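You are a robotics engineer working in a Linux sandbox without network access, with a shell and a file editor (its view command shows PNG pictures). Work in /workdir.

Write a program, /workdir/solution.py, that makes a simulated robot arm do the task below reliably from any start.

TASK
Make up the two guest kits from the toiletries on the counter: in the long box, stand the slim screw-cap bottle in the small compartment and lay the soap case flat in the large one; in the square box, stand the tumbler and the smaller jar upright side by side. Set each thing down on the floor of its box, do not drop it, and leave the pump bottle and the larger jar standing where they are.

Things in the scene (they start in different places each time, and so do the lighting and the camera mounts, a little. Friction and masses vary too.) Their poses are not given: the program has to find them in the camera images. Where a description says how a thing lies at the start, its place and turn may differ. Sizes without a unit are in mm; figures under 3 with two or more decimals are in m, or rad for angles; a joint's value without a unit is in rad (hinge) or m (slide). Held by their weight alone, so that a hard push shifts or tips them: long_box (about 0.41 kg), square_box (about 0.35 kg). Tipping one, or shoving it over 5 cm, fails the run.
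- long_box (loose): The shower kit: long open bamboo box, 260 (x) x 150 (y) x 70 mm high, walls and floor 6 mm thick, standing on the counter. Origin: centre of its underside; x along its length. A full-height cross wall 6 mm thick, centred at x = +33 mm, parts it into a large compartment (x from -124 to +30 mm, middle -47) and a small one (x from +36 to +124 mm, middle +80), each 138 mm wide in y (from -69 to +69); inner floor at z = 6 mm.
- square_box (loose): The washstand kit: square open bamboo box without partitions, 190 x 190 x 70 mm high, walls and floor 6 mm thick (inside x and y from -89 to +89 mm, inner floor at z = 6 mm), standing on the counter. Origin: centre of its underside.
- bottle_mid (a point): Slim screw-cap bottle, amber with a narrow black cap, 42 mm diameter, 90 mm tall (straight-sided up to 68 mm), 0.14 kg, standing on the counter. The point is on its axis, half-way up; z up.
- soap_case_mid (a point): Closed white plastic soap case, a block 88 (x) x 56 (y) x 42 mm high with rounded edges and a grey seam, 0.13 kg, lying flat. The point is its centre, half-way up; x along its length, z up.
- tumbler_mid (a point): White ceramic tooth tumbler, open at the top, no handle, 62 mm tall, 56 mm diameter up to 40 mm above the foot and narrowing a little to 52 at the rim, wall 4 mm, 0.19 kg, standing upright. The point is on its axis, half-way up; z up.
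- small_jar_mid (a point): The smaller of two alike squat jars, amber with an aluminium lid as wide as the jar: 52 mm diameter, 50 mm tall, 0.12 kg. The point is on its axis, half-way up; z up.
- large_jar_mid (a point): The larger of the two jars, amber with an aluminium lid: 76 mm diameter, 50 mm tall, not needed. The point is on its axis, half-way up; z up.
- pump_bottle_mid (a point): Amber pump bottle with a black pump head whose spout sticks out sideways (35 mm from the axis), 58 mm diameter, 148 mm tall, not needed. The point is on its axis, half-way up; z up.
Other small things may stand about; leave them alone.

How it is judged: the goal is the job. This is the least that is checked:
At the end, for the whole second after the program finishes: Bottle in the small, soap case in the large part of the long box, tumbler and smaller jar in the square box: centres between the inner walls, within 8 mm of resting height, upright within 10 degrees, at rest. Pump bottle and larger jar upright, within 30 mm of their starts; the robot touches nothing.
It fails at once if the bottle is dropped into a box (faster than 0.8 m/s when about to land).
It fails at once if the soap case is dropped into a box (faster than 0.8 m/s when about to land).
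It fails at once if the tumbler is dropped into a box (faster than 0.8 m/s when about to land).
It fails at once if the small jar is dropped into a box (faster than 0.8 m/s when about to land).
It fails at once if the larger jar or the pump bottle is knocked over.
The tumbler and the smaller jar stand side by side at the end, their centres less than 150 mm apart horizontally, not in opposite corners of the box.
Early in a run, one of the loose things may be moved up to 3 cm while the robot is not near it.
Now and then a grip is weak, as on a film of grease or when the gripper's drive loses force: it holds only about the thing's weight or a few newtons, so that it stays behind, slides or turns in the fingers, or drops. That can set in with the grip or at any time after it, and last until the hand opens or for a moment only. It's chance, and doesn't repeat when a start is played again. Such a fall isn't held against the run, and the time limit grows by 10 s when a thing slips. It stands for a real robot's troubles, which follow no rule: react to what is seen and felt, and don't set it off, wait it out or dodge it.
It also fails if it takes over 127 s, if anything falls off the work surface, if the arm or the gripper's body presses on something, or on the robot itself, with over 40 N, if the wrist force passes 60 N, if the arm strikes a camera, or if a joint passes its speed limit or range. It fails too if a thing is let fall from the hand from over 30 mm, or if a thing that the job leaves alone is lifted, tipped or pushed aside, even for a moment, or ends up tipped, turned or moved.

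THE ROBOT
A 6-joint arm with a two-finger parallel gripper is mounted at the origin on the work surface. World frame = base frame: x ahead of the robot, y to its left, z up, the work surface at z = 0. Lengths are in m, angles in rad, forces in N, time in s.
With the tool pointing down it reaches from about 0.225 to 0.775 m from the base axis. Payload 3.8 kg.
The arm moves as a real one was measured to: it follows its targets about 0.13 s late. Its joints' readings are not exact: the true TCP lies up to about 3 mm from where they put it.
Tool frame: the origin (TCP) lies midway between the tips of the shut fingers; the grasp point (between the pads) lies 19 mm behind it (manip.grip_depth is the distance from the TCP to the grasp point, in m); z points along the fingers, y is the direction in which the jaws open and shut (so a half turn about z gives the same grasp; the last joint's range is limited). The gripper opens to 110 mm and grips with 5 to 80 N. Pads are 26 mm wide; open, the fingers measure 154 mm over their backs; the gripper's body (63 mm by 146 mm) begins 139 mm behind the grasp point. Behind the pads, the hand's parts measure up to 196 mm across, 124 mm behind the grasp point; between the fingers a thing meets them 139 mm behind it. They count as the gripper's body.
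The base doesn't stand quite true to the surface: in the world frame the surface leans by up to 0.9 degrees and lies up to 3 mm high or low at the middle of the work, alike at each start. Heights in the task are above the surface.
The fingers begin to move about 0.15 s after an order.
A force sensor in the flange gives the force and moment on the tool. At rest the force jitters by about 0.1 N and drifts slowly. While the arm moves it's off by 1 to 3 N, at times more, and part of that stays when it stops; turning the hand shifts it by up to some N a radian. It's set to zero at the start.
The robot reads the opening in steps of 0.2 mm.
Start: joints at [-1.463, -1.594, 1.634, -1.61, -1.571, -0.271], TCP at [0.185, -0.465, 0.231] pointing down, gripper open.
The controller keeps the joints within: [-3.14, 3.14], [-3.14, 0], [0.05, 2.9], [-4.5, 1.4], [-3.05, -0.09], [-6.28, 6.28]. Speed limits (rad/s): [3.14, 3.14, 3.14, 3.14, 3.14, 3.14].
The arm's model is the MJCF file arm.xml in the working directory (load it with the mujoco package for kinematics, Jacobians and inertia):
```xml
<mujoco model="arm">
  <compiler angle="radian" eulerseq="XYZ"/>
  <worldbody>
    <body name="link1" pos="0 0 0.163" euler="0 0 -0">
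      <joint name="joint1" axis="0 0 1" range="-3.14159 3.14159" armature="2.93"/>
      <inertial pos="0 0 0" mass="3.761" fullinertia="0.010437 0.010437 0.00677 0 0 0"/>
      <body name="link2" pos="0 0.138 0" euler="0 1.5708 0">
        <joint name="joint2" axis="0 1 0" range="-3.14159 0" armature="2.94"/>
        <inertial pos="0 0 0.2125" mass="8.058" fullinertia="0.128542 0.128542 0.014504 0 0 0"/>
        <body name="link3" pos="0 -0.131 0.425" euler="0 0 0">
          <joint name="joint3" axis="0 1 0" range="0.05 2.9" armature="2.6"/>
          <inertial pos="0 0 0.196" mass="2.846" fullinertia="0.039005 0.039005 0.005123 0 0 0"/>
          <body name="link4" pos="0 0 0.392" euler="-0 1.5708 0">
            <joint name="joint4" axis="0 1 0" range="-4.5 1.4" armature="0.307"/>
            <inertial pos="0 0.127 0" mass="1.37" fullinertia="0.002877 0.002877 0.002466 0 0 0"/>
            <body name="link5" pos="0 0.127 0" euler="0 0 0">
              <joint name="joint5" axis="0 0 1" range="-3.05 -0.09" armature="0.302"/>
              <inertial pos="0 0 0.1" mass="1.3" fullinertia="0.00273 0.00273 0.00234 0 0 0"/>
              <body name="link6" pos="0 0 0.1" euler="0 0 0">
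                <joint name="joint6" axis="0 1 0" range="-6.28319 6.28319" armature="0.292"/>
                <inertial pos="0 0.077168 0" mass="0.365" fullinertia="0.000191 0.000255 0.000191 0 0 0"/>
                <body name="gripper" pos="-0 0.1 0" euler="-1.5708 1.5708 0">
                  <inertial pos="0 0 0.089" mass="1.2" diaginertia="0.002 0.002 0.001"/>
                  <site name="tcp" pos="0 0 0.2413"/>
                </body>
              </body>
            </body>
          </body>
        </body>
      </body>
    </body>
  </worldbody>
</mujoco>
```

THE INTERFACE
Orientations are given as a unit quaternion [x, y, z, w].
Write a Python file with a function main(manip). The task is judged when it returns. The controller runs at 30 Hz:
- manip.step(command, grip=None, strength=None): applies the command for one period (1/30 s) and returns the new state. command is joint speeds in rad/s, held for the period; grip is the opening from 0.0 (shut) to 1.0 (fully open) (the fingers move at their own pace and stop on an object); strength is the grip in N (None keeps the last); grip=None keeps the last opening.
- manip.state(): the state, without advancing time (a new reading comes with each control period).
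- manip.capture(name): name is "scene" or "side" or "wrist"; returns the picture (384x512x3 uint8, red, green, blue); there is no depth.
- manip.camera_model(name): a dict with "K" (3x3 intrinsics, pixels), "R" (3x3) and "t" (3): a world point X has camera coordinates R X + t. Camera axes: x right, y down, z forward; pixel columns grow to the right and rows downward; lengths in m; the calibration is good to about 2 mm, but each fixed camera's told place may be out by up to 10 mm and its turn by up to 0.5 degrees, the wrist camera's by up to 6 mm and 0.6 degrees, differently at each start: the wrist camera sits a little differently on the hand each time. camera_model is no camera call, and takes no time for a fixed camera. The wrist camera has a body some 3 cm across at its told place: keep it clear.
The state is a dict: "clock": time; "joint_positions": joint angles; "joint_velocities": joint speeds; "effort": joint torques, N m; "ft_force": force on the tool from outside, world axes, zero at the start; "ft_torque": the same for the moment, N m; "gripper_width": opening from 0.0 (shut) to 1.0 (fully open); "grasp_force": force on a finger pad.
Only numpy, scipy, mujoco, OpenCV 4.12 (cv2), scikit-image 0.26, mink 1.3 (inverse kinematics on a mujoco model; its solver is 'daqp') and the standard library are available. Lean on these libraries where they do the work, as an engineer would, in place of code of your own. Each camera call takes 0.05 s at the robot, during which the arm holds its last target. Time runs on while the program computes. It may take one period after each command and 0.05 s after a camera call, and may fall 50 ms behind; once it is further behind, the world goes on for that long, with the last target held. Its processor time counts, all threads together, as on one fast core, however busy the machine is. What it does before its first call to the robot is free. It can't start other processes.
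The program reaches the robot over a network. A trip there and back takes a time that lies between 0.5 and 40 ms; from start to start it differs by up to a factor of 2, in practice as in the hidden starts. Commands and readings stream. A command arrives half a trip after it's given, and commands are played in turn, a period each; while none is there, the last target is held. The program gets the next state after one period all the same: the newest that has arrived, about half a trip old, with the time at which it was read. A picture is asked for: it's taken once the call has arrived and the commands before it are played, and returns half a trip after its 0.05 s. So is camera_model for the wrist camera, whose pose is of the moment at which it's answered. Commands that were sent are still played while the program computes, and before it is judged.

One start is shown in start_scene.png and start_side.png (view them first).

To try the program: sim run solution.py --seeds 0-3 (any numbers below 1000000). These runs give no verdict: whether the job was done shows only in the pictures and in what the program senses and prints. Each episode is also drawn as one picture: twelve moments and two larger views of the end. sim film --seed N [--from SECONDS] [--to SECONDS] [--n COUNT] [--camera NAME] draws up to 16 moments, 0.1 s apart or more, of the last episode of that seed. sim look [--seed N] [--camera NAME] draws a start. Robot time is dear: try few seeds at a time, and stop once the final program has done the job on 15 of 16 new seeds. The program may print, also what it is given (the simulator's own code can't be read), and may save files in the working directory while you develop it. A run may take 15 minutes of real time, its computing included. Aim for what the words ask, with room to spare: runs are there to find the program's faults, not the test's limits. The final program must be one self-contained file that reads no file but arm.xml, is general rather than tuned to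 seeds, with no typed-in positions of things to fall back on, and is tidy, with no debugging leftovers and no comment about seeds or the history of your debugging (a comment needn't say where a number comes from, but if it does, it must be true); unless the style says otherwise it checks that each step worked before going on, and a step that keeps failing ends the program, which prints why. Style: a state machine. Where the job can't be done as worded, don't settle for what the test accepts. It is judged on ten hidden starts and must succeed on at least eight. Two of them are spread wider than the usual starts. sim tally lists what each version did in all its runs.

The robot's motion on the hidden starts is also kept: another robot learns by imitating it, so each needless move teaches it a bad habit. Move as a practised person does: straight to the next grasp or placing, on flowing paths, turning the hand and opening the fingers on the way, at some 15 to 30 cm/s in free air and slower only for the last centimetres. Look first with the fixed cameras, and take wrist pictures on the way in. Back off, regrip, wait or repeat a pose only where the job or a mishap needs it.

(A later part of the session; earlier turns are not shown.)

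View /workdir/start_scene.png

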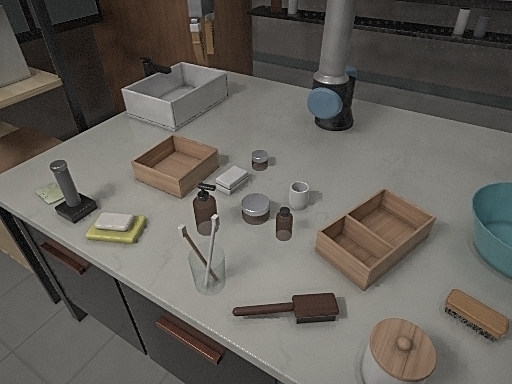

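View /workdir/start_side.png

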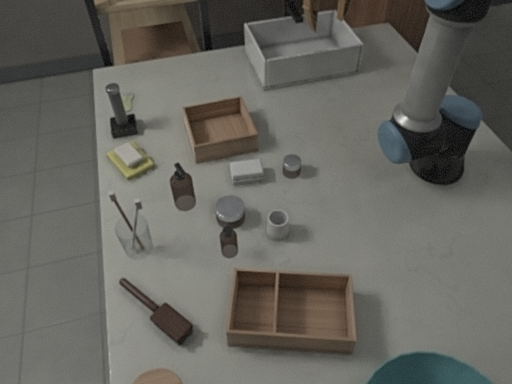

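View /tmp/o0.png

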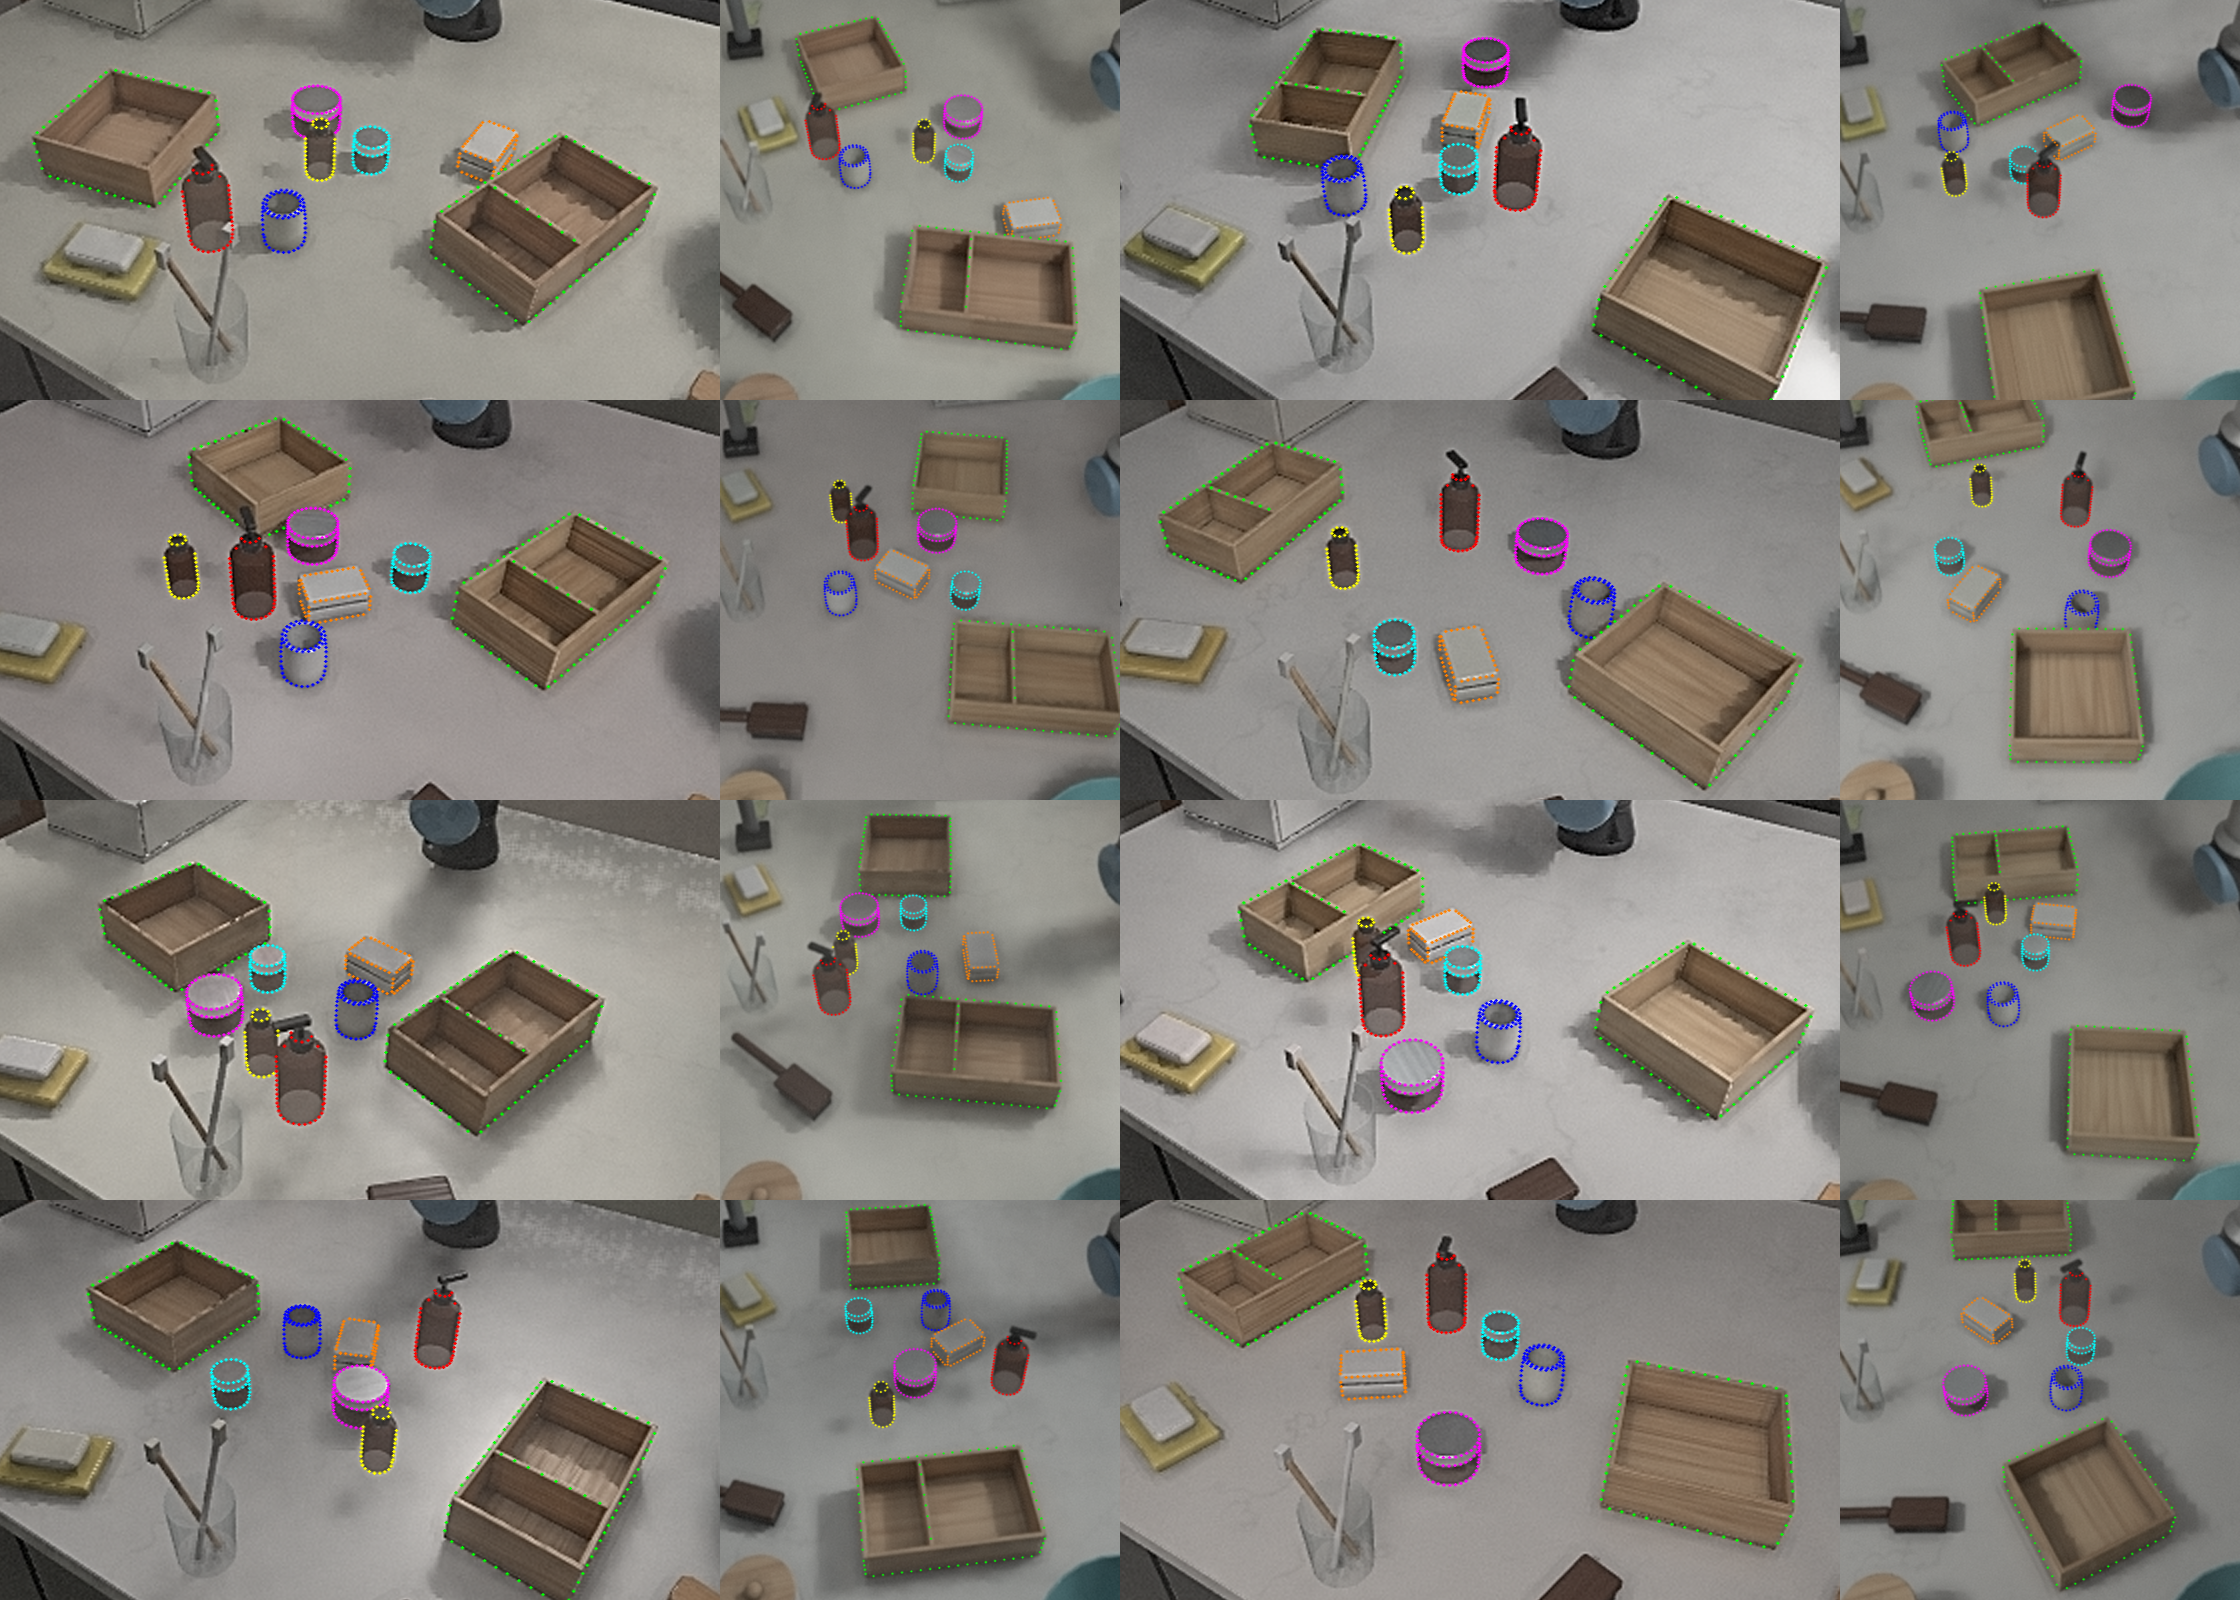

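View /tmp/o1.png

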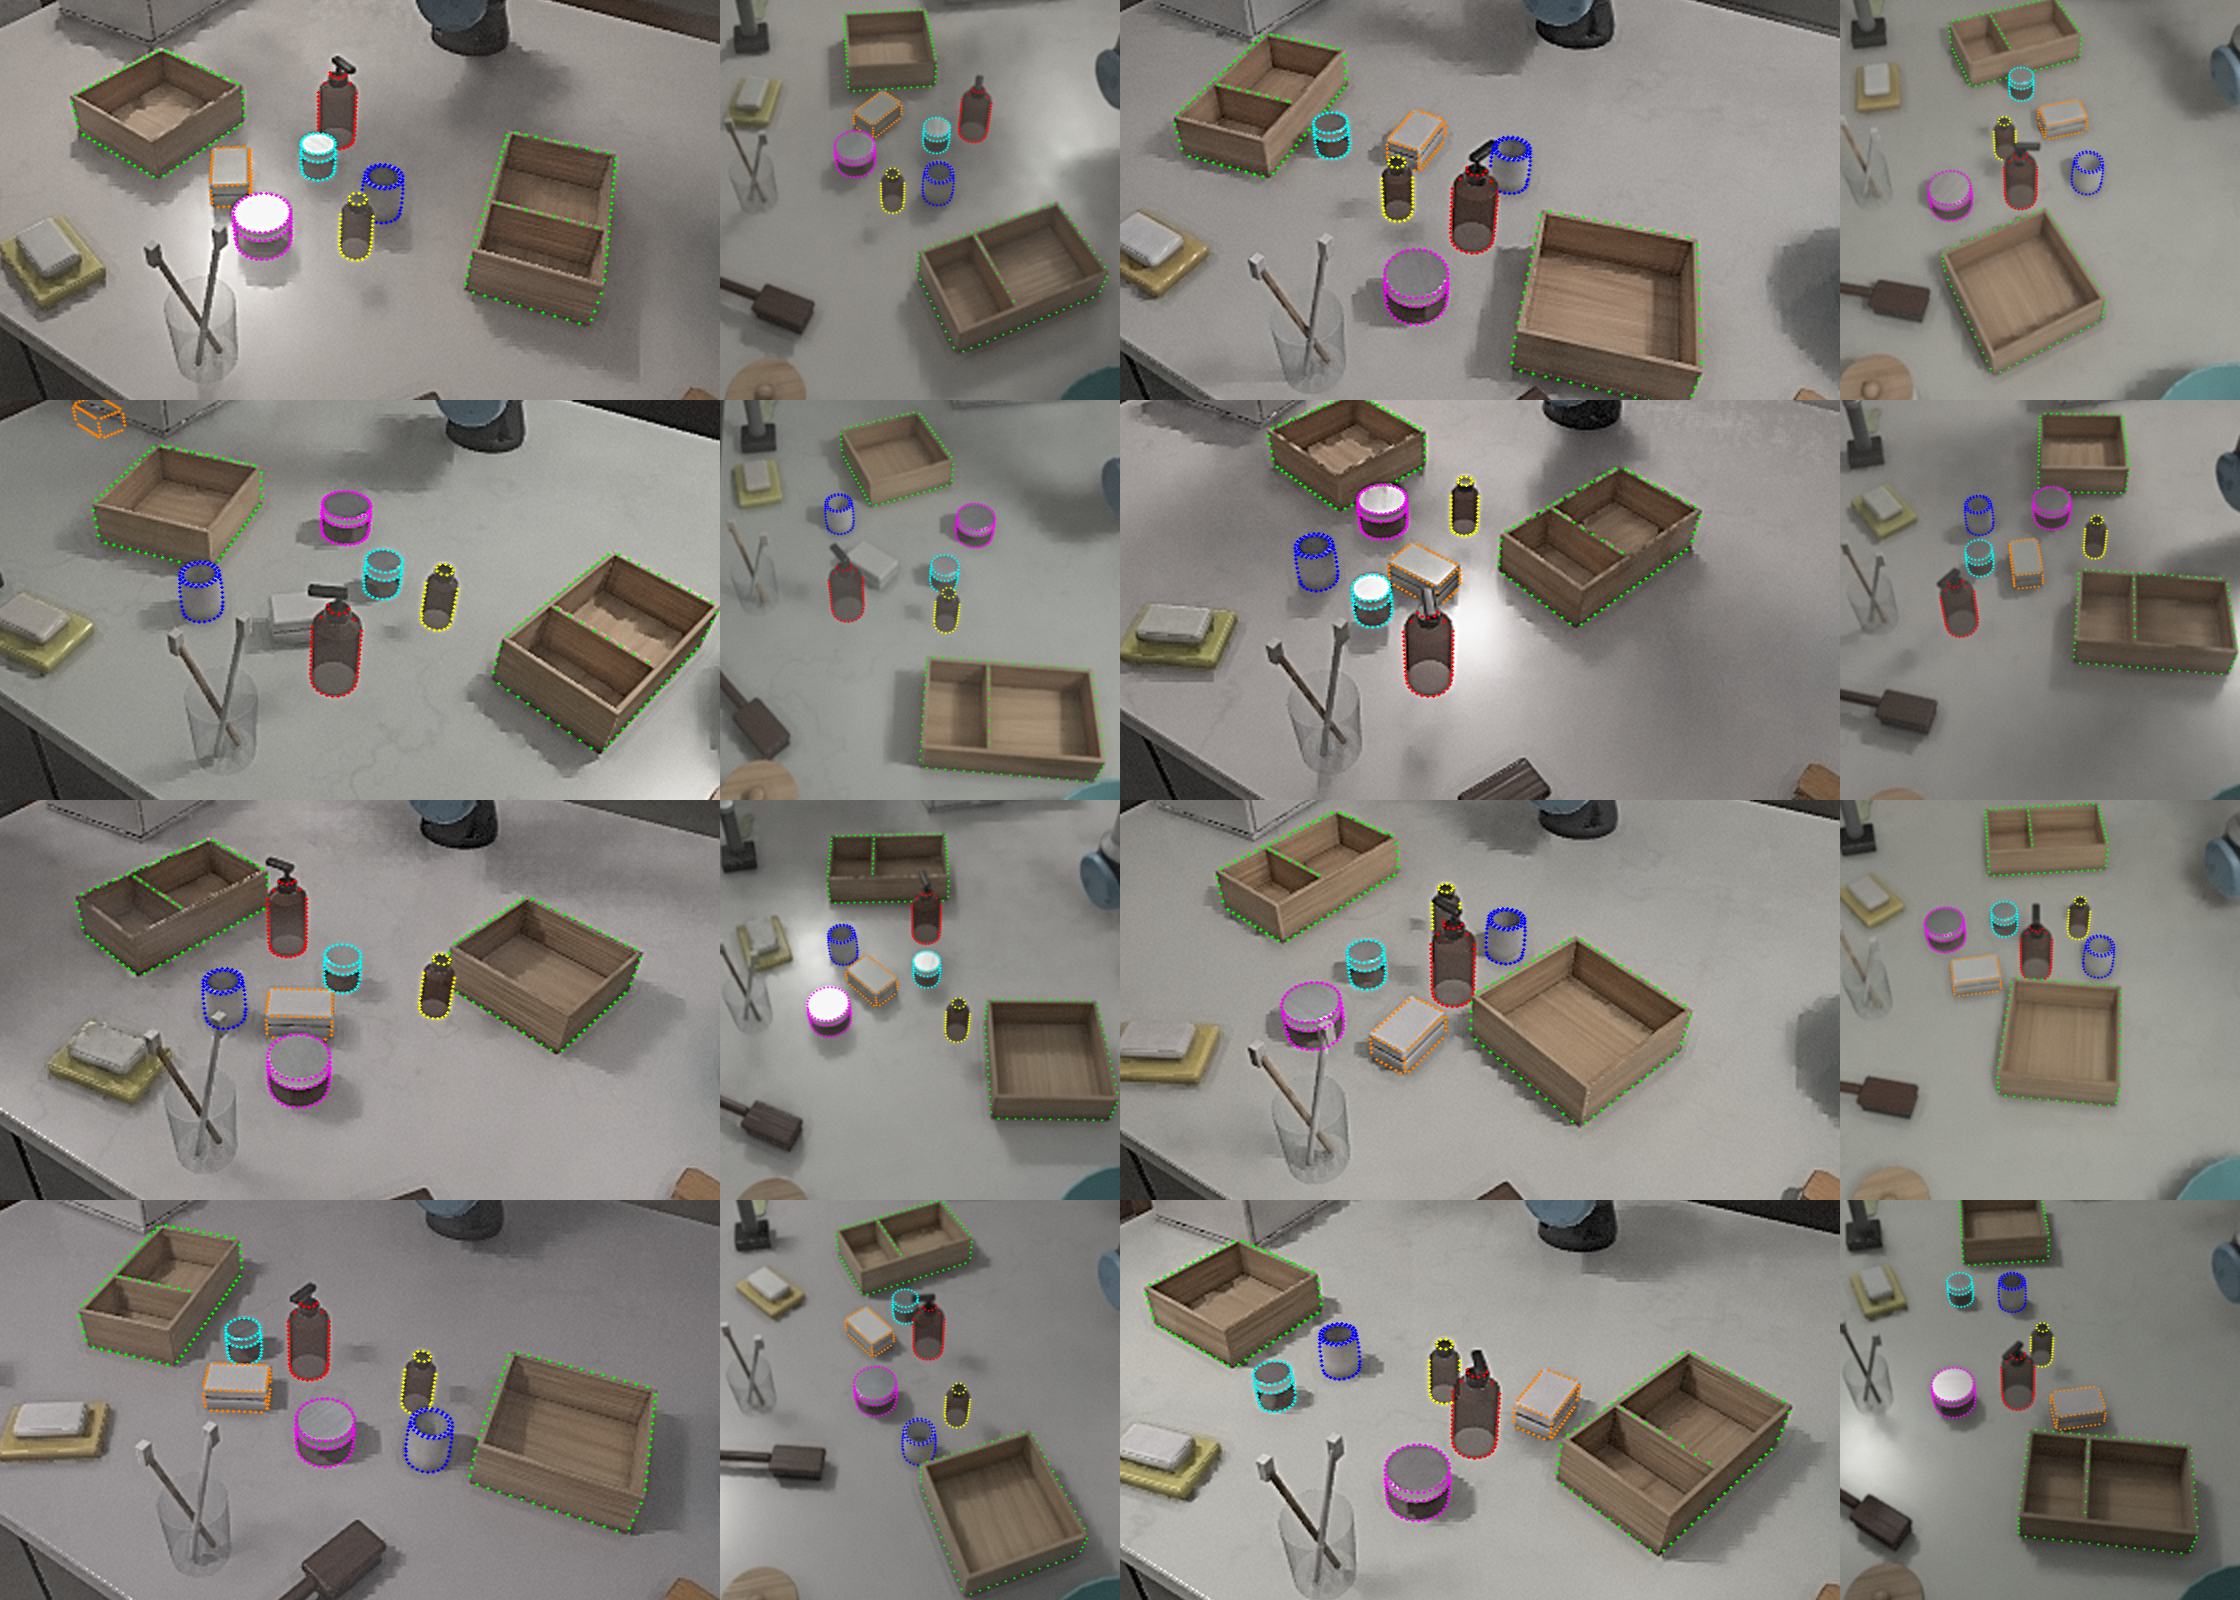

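```bash
cd /workdir; python - <<'E'
s=open('dev/p1.py').read()
s=s.replace("ANY, DARKER, WARMER, LINE = range(4) ","ANY, DARKER, WARMER, SEAM = range(4) ")
s=s.replace('''                for a, b, out, seen in self.borders(eye, self.half - self.ROUNDING) if seen]
        return np.vstack(rows)''','''                for a, b, out, seen in self.borders(eye, self.half - self.ROUNDING) if seen]
        for axis in (0, 1):             # the seam is a dark line on each side that the eye sees squarely
            if abs(eye[axis]) > 0.25 * np.linalg.norm(eye):
                middle, reach = np.zeros((2, 3))
                middle[axis], reach[1 - axis] = np.sign(eye[axis]) * self.half[axis], self.half[1 - axis] - 0.005
                rows += [segment(middle - reach + 0.004 * out, middle + reach + 0.004 * out, out, SEAM, 0.008)
                         for out in (UP, -UP)]
        return np.vstack(rows)''')
s=s.replace("np.where(rows[:, 9] == DARKER, DARKER_MAP","np.where(np.isin(rows[:, 9], (DARKER, SEAM)), DARKER_MAP")
s=s.replace("probes + 0.002 * rows[:, 6:9] @ rotation.T)\n","probes + 0.002 * rows[:, 6:9] @ rotation.T) & (rows[:, 9] != SEAM)\n")
a=s.index("        places = self.work_area(pictures, 0.006)"); b=s.index('        if "long box" in self.things:')
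s=s[:a]+'''        places = self.work_area(pictures, 0.006)
        for names in (AMBER_THINGS, WHITE_THINGS):
            for thing in self.things.values():
                places = places[~thing.covers(places, 0.01)]
            if self.things:
                middle = np.mean([thing.xy for thing in self.things.values()], axis=0)
                places = places[np.hypot(*(places - middle).T) < 0.38]
            unexplained = [self.blank(picture) for picture in pictures] if names is WHITE_THINGS else pictures
            candidates = {name: self.candidates(unexplained, Thing(name, 0, 0), places, 4) for name in names}
            for _ in range(2):          # the second round knows what hides what
                for name in names:
                    thing, scores[name] = self.choose(pictures, candidates[name])
                    if thing:
                        self.put(thing)
            for picture in pictures:
                finish(self.observe(picture, [name for name in names if name in self.things], 0.004, may_move=False))
'''+s[b:]
s=s.replace('''    def work_area(''','''    def blank(self, picture):
        """A copy of the picture whose maps say nothing where the known things are."""
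        eye, mask = self.eye(picture), np.zeros(picture.maps.shape[1:], np.uint8)
        for thing in self.things.values():
            points = self.outline(picture, thing, eye, *self.pose(thing))[1]
            cv2.fillConvexPoly(mask, cv2.convexHull(np.int32(np.rint(eye.project(points) / picture.shrink))), 1)
        blanked = copy(picture)
        blanked.maps = picture.maps * (1 - cv2.dilate(mask, None))
        return blanked

    def work_area(''')
s=s.replace("import time\n","import time\nfrom copy import copy\n")
s=s.replace('''BOXES = ("long box", "square box")
''','''BOXES = ("long box", "square box")
AMBER_THINGS = ("pump bottle", "large jar", "bottle", "small jar")
WHITE_THINGS = ("tumbler", "soap case")
''')
s=s.replace('''        return 2 * np.pi

''','''        return 2 * np.pi

    def covers(self, places, margin):
        """Which of the places lie within margin of the thing's footprint."""
        if not self.period:
            return np.hypot(*(places - self.xy).T) < self.shape.half[0] + margin
        half = (np.abs(self.tilt) @ self.shape.half)[:2]
        return (np.abs((places - self.xy) @ rot_z(self.yaw)[:2, :2]) < half + margin).all(-1)

''')
s=s.replace("turn = np.radians(10 if thing.name in BOXES else 20)","turn = np.radians(10 if thing.name in BOXES else 15)")
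s=s.replace('''            if score > best[1] and not self.overlaps(thing):''','''            DBG.setdefault(thing.name,[]).append(round(float(score),2) if not self.overlaps(thing) else -9)
            if score > best[1] and not self.overlaps(thing):''')
s=s.replace("SEEN = 0.3","SEEN = 0.2\nDBG={}")
open('dev/p1.py','w').write(s)
E
cat > dev/t2.py <<'E'
from t1 import *
for s in range(16):
    d=pickle.load(open(f'data/s{s}.pkl','rb')); W=World(); t=time.process_time(); DBG.clear()
    P=[finish(Picture(n,d[n][0],d[n+'_m']).prepare()) for n in('scene','side')]
    sc=W.survey(P); print(s,'%.2fs'%(time.process_time()-t),*[DBG[k][-4:] for k in ('bottle','small jar','tumbler','soap case')])
    print('     ',np.array([t.xy for t in W.things.values()]).ravel().round(2))
E
cat > dev/t3.py <<'E'
from t1 import *
from survey import fk
out=[]
for s in (4,5,6):
  for lag in (0,):
    D=pickle.load(open(f'data/w{s}.pkl','rb')); Sh=D['shots']; W=World()
    P=[finish(Picture(x['n'],x['im'],x['cm']).prepare()) for x in Sh[:2]]; W.survey(P)
    p,R=fk(Sh[2]['s']['joint_positions']); cm=Sh[2]['cm']; Rm=cm['R']@R; tm=cm['R']@p+cm['t']
    first=True
    for x in Sh:
        if x['n']!='wrist': continue
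        def cam(q):
            p,R=fk(q); return p,R,Rm@R.T,tm-Rm@R.T@p
        a,b=x['s0'],x['s1']; u=1-0.05/(b['clock']-a['clock'])
        q=a['joint_positions']*(1-u)+u*b['joint_positions']; qd=(b['joint_positions']-a['joint_positions'])/(b['clock']-a['clock'])
        p,R,Rc,tc=cam(q); _,_,R2,t2=cam(q+qd*1e-3); dR=R2@Rc.T
        tw=np.r_[cv2.Rodrigues(dR)[0].ravel(),t2-dR@tc]/1e-3
        t=time.process_time()
        pic=finish(Picture('wrist',x['im'],dict(K=cm['K'],R=Rc,t=tc),(p,R,x['s']['gripper_width']*.11),tw*3).prepare())
        if first: o=W.calibrate_wrist(pic); print('fing',o.round(1)); first=False; print(W.mean[12:18]*1e3); continue
        old=np.array([t.xy for t in W.things.values()])
        sc=finish(W.observe(pic,list(W.things),.04)); new=np.array([t.xy for t in W.things.values()])
        print(s,x['i'],'%.2fs'%(time.process_time()-t),{k[:7]:round(float(v),2) for k,v in sc.items()},'dt',round(W.mean[18:24]@tw/(tw@tw+1e-2),3))
        print('    ',((new-old)*1e3).ravel().round(1),W.mean[12:18]*1e3,W.mean[24:27]*1e3)
        if x['i'] in(60,147): out.append(draw(W,pic,2,W.mean[18:24]))
cv2.imwrite('/tmp/a.png',np.vstack([np.hstack(out[i:i+2]) for i in (0,2,4)]))
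E
python dev/t2.py; python dev/t3.py
```

View /tmp/a.png

```text
0 0.96s [1.08, -9, -9, -9] [0.72, -9, -9, 0.11] [0.34, 0.13, 0.12, 0.14] [0.28, -9, 0.15, 0.19]
      [ 0.49  0.3   0.63 -0.28  0.71 -0.08  0.43 -0.08  0.52 -0.02  0.47  0.04  0.66  0.01  0.37  0.19]
1 0.91s [1.1, -9, -9, -9] [0.7, -9, -9, -9] [0.32, 0.21, 0.2, 0.15] [0.25, 0.17, 0.17, -9]
      [ 0.52 -0.24  0.6   0.38  0.54  0.1   0.3  -0.09  0.69  0.02  0.56  0.02  0.67 -0.1   0.45 -0.04]
2 0.89s [1.11, -9, -9, -9] [0.77, -9, -9, -9] [0.35, 0.12, 0.11, -9] [0.36, 0.3, -9, 0.21]
      [ 0.4   0.31  0.39 -0.19  0.63 -0.05  0.48 -0.05  0.66 -0.15  0.46  0.11  0.69  0.08  0.57  0.04]
3 0.94s [1.12, -9, -9, -9] [0.79, -9, -9, -9] [0.3, -9, -9, 0.09] [0.36, 0.21, 0.21, -9]
      [ 0.57 -0.36  0.55  0.33  0.43 -0.06  0.4   0.07  0.6  -0.15  0.69  0.01  0.49  0.19  0.66  0.1 ]
4 0.92s [1.07, -9, -9, 0.23] [0.74, -9, 0.29, -9] [0.37, 0.12, -9, 0.14] [0.27, 0.18, 0.19, -9]
      [ 0.5   0.24  0.52 -0.27  0.72  0.08  0.65 -0.11  0.69 -0.    0.54 -0.1   0.56  0.06  0.44  0.05]
5 0.91s [1.02, -9, -9, -9] [0.73, -9, -9, 0.31] [0.37, 0.16, 0.14, -9] [0.39, -9, 0.13, 0.2]
      [ 0.51 -0.25  0.45  0.33  0.65 -0.05  0.73  0.05  0.57 -0.14  0.52 -0.    0.61  0.11  0.46 -0.08]
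6 0.84s [1.02, -9, -9, 0.29] [0.77, -9, -9, -9] [0.4, 0.16, 0.16, 0.15] [0.25, -9, 0.14, -9]
      [ 0.57  0.36  0.53 -0.28  0.39  0.12  0.56  0.08  0.63  0.15  0.64 -0.08  0.48 -0.06  0.46  0.02]
7 0.79s [1.1, -9, -9, 0.36] [0.77, -9, -9, 0.23] [0.37, 0.16, -9, 0.12] [0.33, 0.25, 0.22, -9]
      [ 0.5  -0.35  0.53  0.34  0.43 -0.07  0.67  0.08  0.51 -0.15  0.45  0.03  0.5   0.12  0.6  -0.08]
8 0.79s [0.96, -9, -9, -9] [0.79, -9, -9, -9] [0.38, -9, 0.13, -9] [0.37, -9, 0.2, -9]
      [ 0.46  0.3   0.56 -0.31  0.43 -0.05  0.67 -0.02  0.62  0.1   0.51 -0.04  0.53  0.09  0.61 -0.12]
9 0.83s [1.1, -9, -9, -9] [0.74, -9, -9, -9] [0.34, 0.18, 0.16, 0.1] [0.26, 0.18, -9, 0.17]
      [ 0.53 -0.31  0.62  0.3   0.59  0.1   0.72  0.1   0.6  -0.01  0.54 -0.17  0.46  0.09  0.47 -0.05]
10 0.76s [1.07, -9, -9, 0.13] [0.71, -9, -9, -9] [0.32, 0.21, 0.14, 0.12] [-9, 0.15, 0.21, 0.06]
      [ 0.48  0.37  0.56 -0.27  0.7   0.1   0.43 -0.05  0.53  0.16  0.52  0.07  0.7  -0.12  0.65  0.02]
11 0.74s [0.99, -9, -9, 0.18] [0.77, -9, -9, -9] [0.38, 0.16, 0.14, 0.14] [-9, 0.16, -9, 0.14]
      [ 0.4   0.18  0.39 -0.29  0.72  0.08  0.49 -0.14  0.43 -0.03  0.66 -0.04  0.64 -0.15  0.27  0.  ]
12 0.75s [1.08, -9, -9, -9] [0.8, -9, -9, -9] [0.37, -9, 0.15, -9] [0.3, -9, 0.19, -9]
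      [ 0.53 -0.27  0.38  0.28  0.49 -0.08  0.72  0.09  0.5   0.17  0.52  0.03  0.67 -0.07  0.63  0.03]
13 0.75s [1.01, -9, -9, -9] [0.76, -9, -9, -9] [0.35, 0.18, -9, 0.14] [0.32, 0.24, 0.25, -9]
      [ 0.44 -0.3   0.55  0.22  0.54  0.04  0.7  -0.08  0.44 -0.03  0.58 -0.08  0.43  0.06  0.66  0.04]
14 0.77s [1.02, -9, -9, -9] [0.73, -9, 0.36, -9] [0.36, 0.13, 0.13, -9] [0.32, 0.23, 0.24, -9]
      [ 0.53 -0.3   0.49  0.35  0.53 -0.02  0.65  0.08  0.51  0.15  0.56 -0.12  0.59  0.2   0.64 -0.07]
15 0.78s [1.11, -9, -9, -9] [0.79, -9, -9, 0.21] [0.38, 0.17, 0.19, 0.11] [0.34, 0.26, -9, 0.14]
      [ 0.5   0.33  0.54 -0.37  0.6   0.1   0.71  0.08  0.53  0.02  0.66 -0.18  0.56 -0.15  0.5   0.16]
fing [ 0.2  0.4  0.4  0.1  0.3  0.2  0.4  0.4  0.5 -0.2 -0.2  0.2 -0.   0.  -0.2 -0.2 -0.2 -0.5  0.2  0.2 -0.2 -0.   0.1  0.2  0.1  0.   0.4  0.2  0.   0.  -0.3 -0.1 -0.2
 -0.3  0.1  0.3]
[ 0.658 -1.93  -1.366 -0.105 -2.465  2.402]
4 40 0.03s {'square ': 0.86, 'large j': 0.84, 'small j': 0.65, 'soap ca': 0.37} dt -0.013
     [ -3.3   4.2  -4.4   4.4  -4.    3.6  -4.5   3.4  -4.1   3.7  -4.2   4.6  -3.8   3.9  -7.3 -19.4] [-1.34  -1.284 -1.984 -0.255 -2.871  3.037] [-0.293  1.794  8.085]
4 60 0.04s {'square ': 0.93, 'pump bo': 1.02, 'large j': 0.71, 'bottle': 1.09, 'small j': 0.36, 'tumbler': 0.38, 'soap ca': 0.36} dt -0.009
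     [ 0.6  0.4  0.8  0.3  0.7  1.   0.6  0.7  0.6  0.9  0.5  0.6  0.4 -0.1  1.   9.3] [-2.78  -0.738 -2.685 -0.406 -3.117  3.258] [-0.591  3.107  8.966]
4 78 0.04s {'long bo': 0.9, 'square ': 0.97, 'pump bo': 1.13, 'large j': 0.61, 'bottle': 1.13, 'small j': 0.13, 'tumbler': 0.4, 'soap ca': 0.39} dt -0.001
     [0.7 1.4 1.4 1.9 1.  1.9 1.2 2.  1.  1.7 1.2 1.8 0.9 1.8 1.3 2.3] [-3.252 -0.103 -4.856 -0.666 -3.126  3.349] [-0.79   3.755  7.837]
4 90 0.04s {'long bo': 0.9, 'square ': 0.94, 'pump bo': 1.16, 'large j': 0.71, 'bottle': 1.12, 'small j': 0.1, 'tumbler': 0.38, 'soap ca': 0.41} dt 0.0
     [0.2 0.3 0.2 0.2 0.2 0.2 0.2 0.3 0.2 0.2 0.2 0.2 0.2 0.2 0.3 0.3] [-3.542  0.024 -4.965 -0.699 -3.185  3.411] [-0.877  3.748  7.554]
4 147 0.03s {'long bo': 0.9, 'pump bo': 1.04, 'large j': 0.71, 'bottle': 1.08, 'tumbler': 0.31, 'soap ca': 0.32} dt 0.0
     [ 0.6 -1.4  0.3 -0.9  0.6 -1.3  0.5 -1.  -8.2 14.4  0.5 -1.  -1.1 15.6  1.  -1.1] [-5.067 -0.572 -6.429 -0.635 -3.178  3.407] [-0.807  3.25   7.516]
4 198 0.04s {'long bo': 1.04, 'square ': 0.93, 'pump bo': 1.12, 'large j': 0.61, 'bottle': 1.07, 'small j': 0.54, 'tumbler': 0.36, 'soap ca': 0.41} dt -0.0
     [  0.1   0.1   0.2  -0.1   0.2   0.    0.1  -0.    0.    0.2   0.1  -0.1   2.  -16.7  32.1   6.4] [-5.552 -0.617 -6.527 -0.631 -3.262  3.448] [-0.882  2.704  6.985]
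fing [ 0.1 -0.2  0.   0.2  0.1 -0.1  0.4  0.1 -0.3 -0.3 -0.1 -0.  -0.1 -0.  -0.4  0.  -0.3 -0.1  0.2 -0.   0.4  0.1  0.   0.1  0.2 -0.2 -0.2  0.1  0.   0.  -0.3 -0.  -0.2
 -0.1 -0.1 -0. ]
[ 1.839  0.55  -0.29   0.594 -4.01  -0.063]
5 40 0.03s {'long bo': 0.84, 'bottle': 1.04, 'small j': 0.74, 'soap ca': 0.37} dt -0.006
     [-2.9  7.2 -1.2  6.2 -1.4  5.6 -1.3  5.2 -1.4  6.3 -1.1  5.7 -1.   5.9 -0.9  7.2] [-0.895  0.2    1.665  0.786 -4.632  0.457] [-0.418  1.526  5.035]
5 60 0.04s {'long bo': 0.89, 'pump bo': 1.01, 'large j': 0.85, 'bottle': 0.99, 'small j': 0.64, 'tumbler': 0.31, 'soap ca': 0.49} dt -0.001
     [  0.2   0.3  -0.6  -0.    0.2   1.3  -0.3   0.   -0.2   0.7  -0.4   0.6  -1.2   0.   18.7 -13.2] [-2.215 -0.796  1.535  0.986 -4.898  0.783] [-1.03   0.908  4.125]
5 78 0.03s {'long bo': 0.85, 'pump bo': 1.01, 'large j': 0.84, 'bottle': 1.05, 'small j': 0.28, 'tumbler': 0.32, 'soap ca': 0.58} dt -0.0
     [  0.1   0.2  -0.1   0.1  -0.1   0.3  -0.1   0.4  -0.1   0.2  10.9 -35.2  -0.1   0.1  -0.1   0.1] [-2.383 -0.883  1.408  0.996 -4.926  0.844] [-1.14   0.794  4.166]
5 90 0.03s {'long bo': 0.86, 'pump bo': 1.01, 'large j': 0.86, 'bottle': 1.04, 'small j': 0.37, 'tumbler': 0.32, 'soap ca': 0.57} dt -0.0
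     [  0.1   0.    0.    0.    0.    0.1   0.1   0.2  -0.    0.1 -11.6  35.6  -0.    0.1   0.    0.1] [-2.615 -0.744  1.439  0.971 -4.973  0.901] [-1.207  0.99   4.095]
5 147 0.03s {'square ': 0.88, 'pump bo': 1.03, 'large j': 0.73, 'small j': 0.66, 'tumbler': 0.39, 'soap ca': 0.29} dt 0.0
     [ 0.6 -0.1  2.2  2.4  0.3 -0.1  0.6  0.2  0.4 -0.1  1.  -0.1  0.3 -0.2  0.3 -0.3] [-4.247 -0.208  2.346  0.908 -5.215  0.845] [-1.093 -0.247  4.408]
5 198 0.04s {'long bo': 0.96, 'square ': 0.88, 'pump bo': 1.06, 'large j': 0.74, 'bottle': 1.09, 'small j': 0.1, 'tumbler': 0.33, 'soap ca': 0.43} dt 0.0
     [ 0.1  0.2  0.1 -0.6 -0.2  0.1 -0.2  0.1 -0.1  0.2 -0.1  0.1 -0.1  0.2  0.   0.1] [-3.796  0.218  2.555  0.838 -5.159  0.902] [-1.029  0.399  4.064]
fing [-0.  -0.3 -0.5 -0.3 -0.4 -0.1  0.3  0.5  0.5  0.  -0.1  0.3  0.2 -0.1 -0.4  0.  -0.4 -0.8 -0.8 -0.9 -0.3 -0.5 -0.1 -0.2 -0.3  0.   0.3 -0.3  0.3 -0.3  0.   0.3  0.2
  0.   0.2  0.5]
[-1.588 -0.63  -0.933  1.332  0.707 -3.648]
6 40 0.03s {'square ': 0.85, 'large j': 0.98, 'small j': 0.92, 'tumbler': 0.29, 'soap ca': 0.28} dt -0.008
     [-1.1  2.6 -1.3  4.4 -2.1  2.7 -1.9  2.9 -2.1  2.4 -3.   2.5 -1.9  1.3 -0.4  1.8] [-1.911 -0.548 -1.267  1.306  0.667 -3.499] [-0.016  3.427  6.21 ]
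6 60 0.03s {'square ': 0.95, 'large j': 0.66, 'bottle': 1.09, 'small j': 0.65, 'tumbler': 0.33, 'soap ca': 0.38} dt -0.001
     [-0.1 -0.5  0.7 -0.  -0.1 -0.7 -0.3 -1.1 -0.1 -0.3  0.1  0.1 -2.9 -6.   1.4 -6.5] [-5.002 -1.408 -2.034  1.439  0.204 -3.355] [-0.255  3.817  6.218]
6 78 0.04s {'long bo': 0.87, 'square ': 0.9, 'large j': 0.67, 'bottle': 1.09, 'small j': 0.61, 'tumbler': 0.39, 'soap ca': 0.4} dt -0.0
     [-1.1 -1.1 -0.  -0.6  0.1 -1.1  0.2 -1.   0.2 -0.9 -0.1 -1.   3.3  5.1 -2.7  6.4] [-5.838 -2.343 -3.793  1.525  0.187 -3.403] [-0.367  3.34   6.143]
6 90 0.04s {'long bo': 0.88, 'square ': 0.91, 'large j': 0.67, 'bottle': 1.1, 'small j': 0.62, 'tumbler': 0.38, 'soap ca': 0.38} dt 0.0
     [-0.1 -0.3  0.  -0.2 -0.  -0.2 -0.  -0.2 -0.  -0.1 -0.1 -0.2  0.1 -0.2  0.2 -0.2] [-6.036 -2.755 -4.1    1.591  0.179 -3.407] [-0.41   2.941  6.038]
6 147 0.04s {'long bo': 0.91, 'pump bo': 0.93, 'large j': 0.59, 'bottle': 1.01, 'small j': 0.74, 'tumbler': 0.31, 'soap ca': 0.34} dt -0.0
     [  0.6  -1.    0.3  -0.6   0.8  -0.8   0.5  -0.6 -17.8 -10.6   0.4  -0.7   1.4  -0.9   6.2   4. ] [-6.701 -3.065 -5.641  1.621  0.364 -3.299] [-0.415  2.178  5.872]
6 198 0.04s {'long bo': 0.88, 'square ': 0.94, 'pump bo': 1.06, 'large j': 0.38, 'bottle': 1.07, 'small j': 0.64, 'tumbler': 0.29, 'soap ca': 0.34} dt -0.0
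     [-0.  -0.2 -0.   0.   0.3 -0.  -0.  -0.2  0.5 -0.1 -0.   0.1 -0.4  0.1 -0.1 -1.8] [-6.856 -2.92  -5.396  1.595  0.286 -3.343] [-0.312  2.745  6.151]
```

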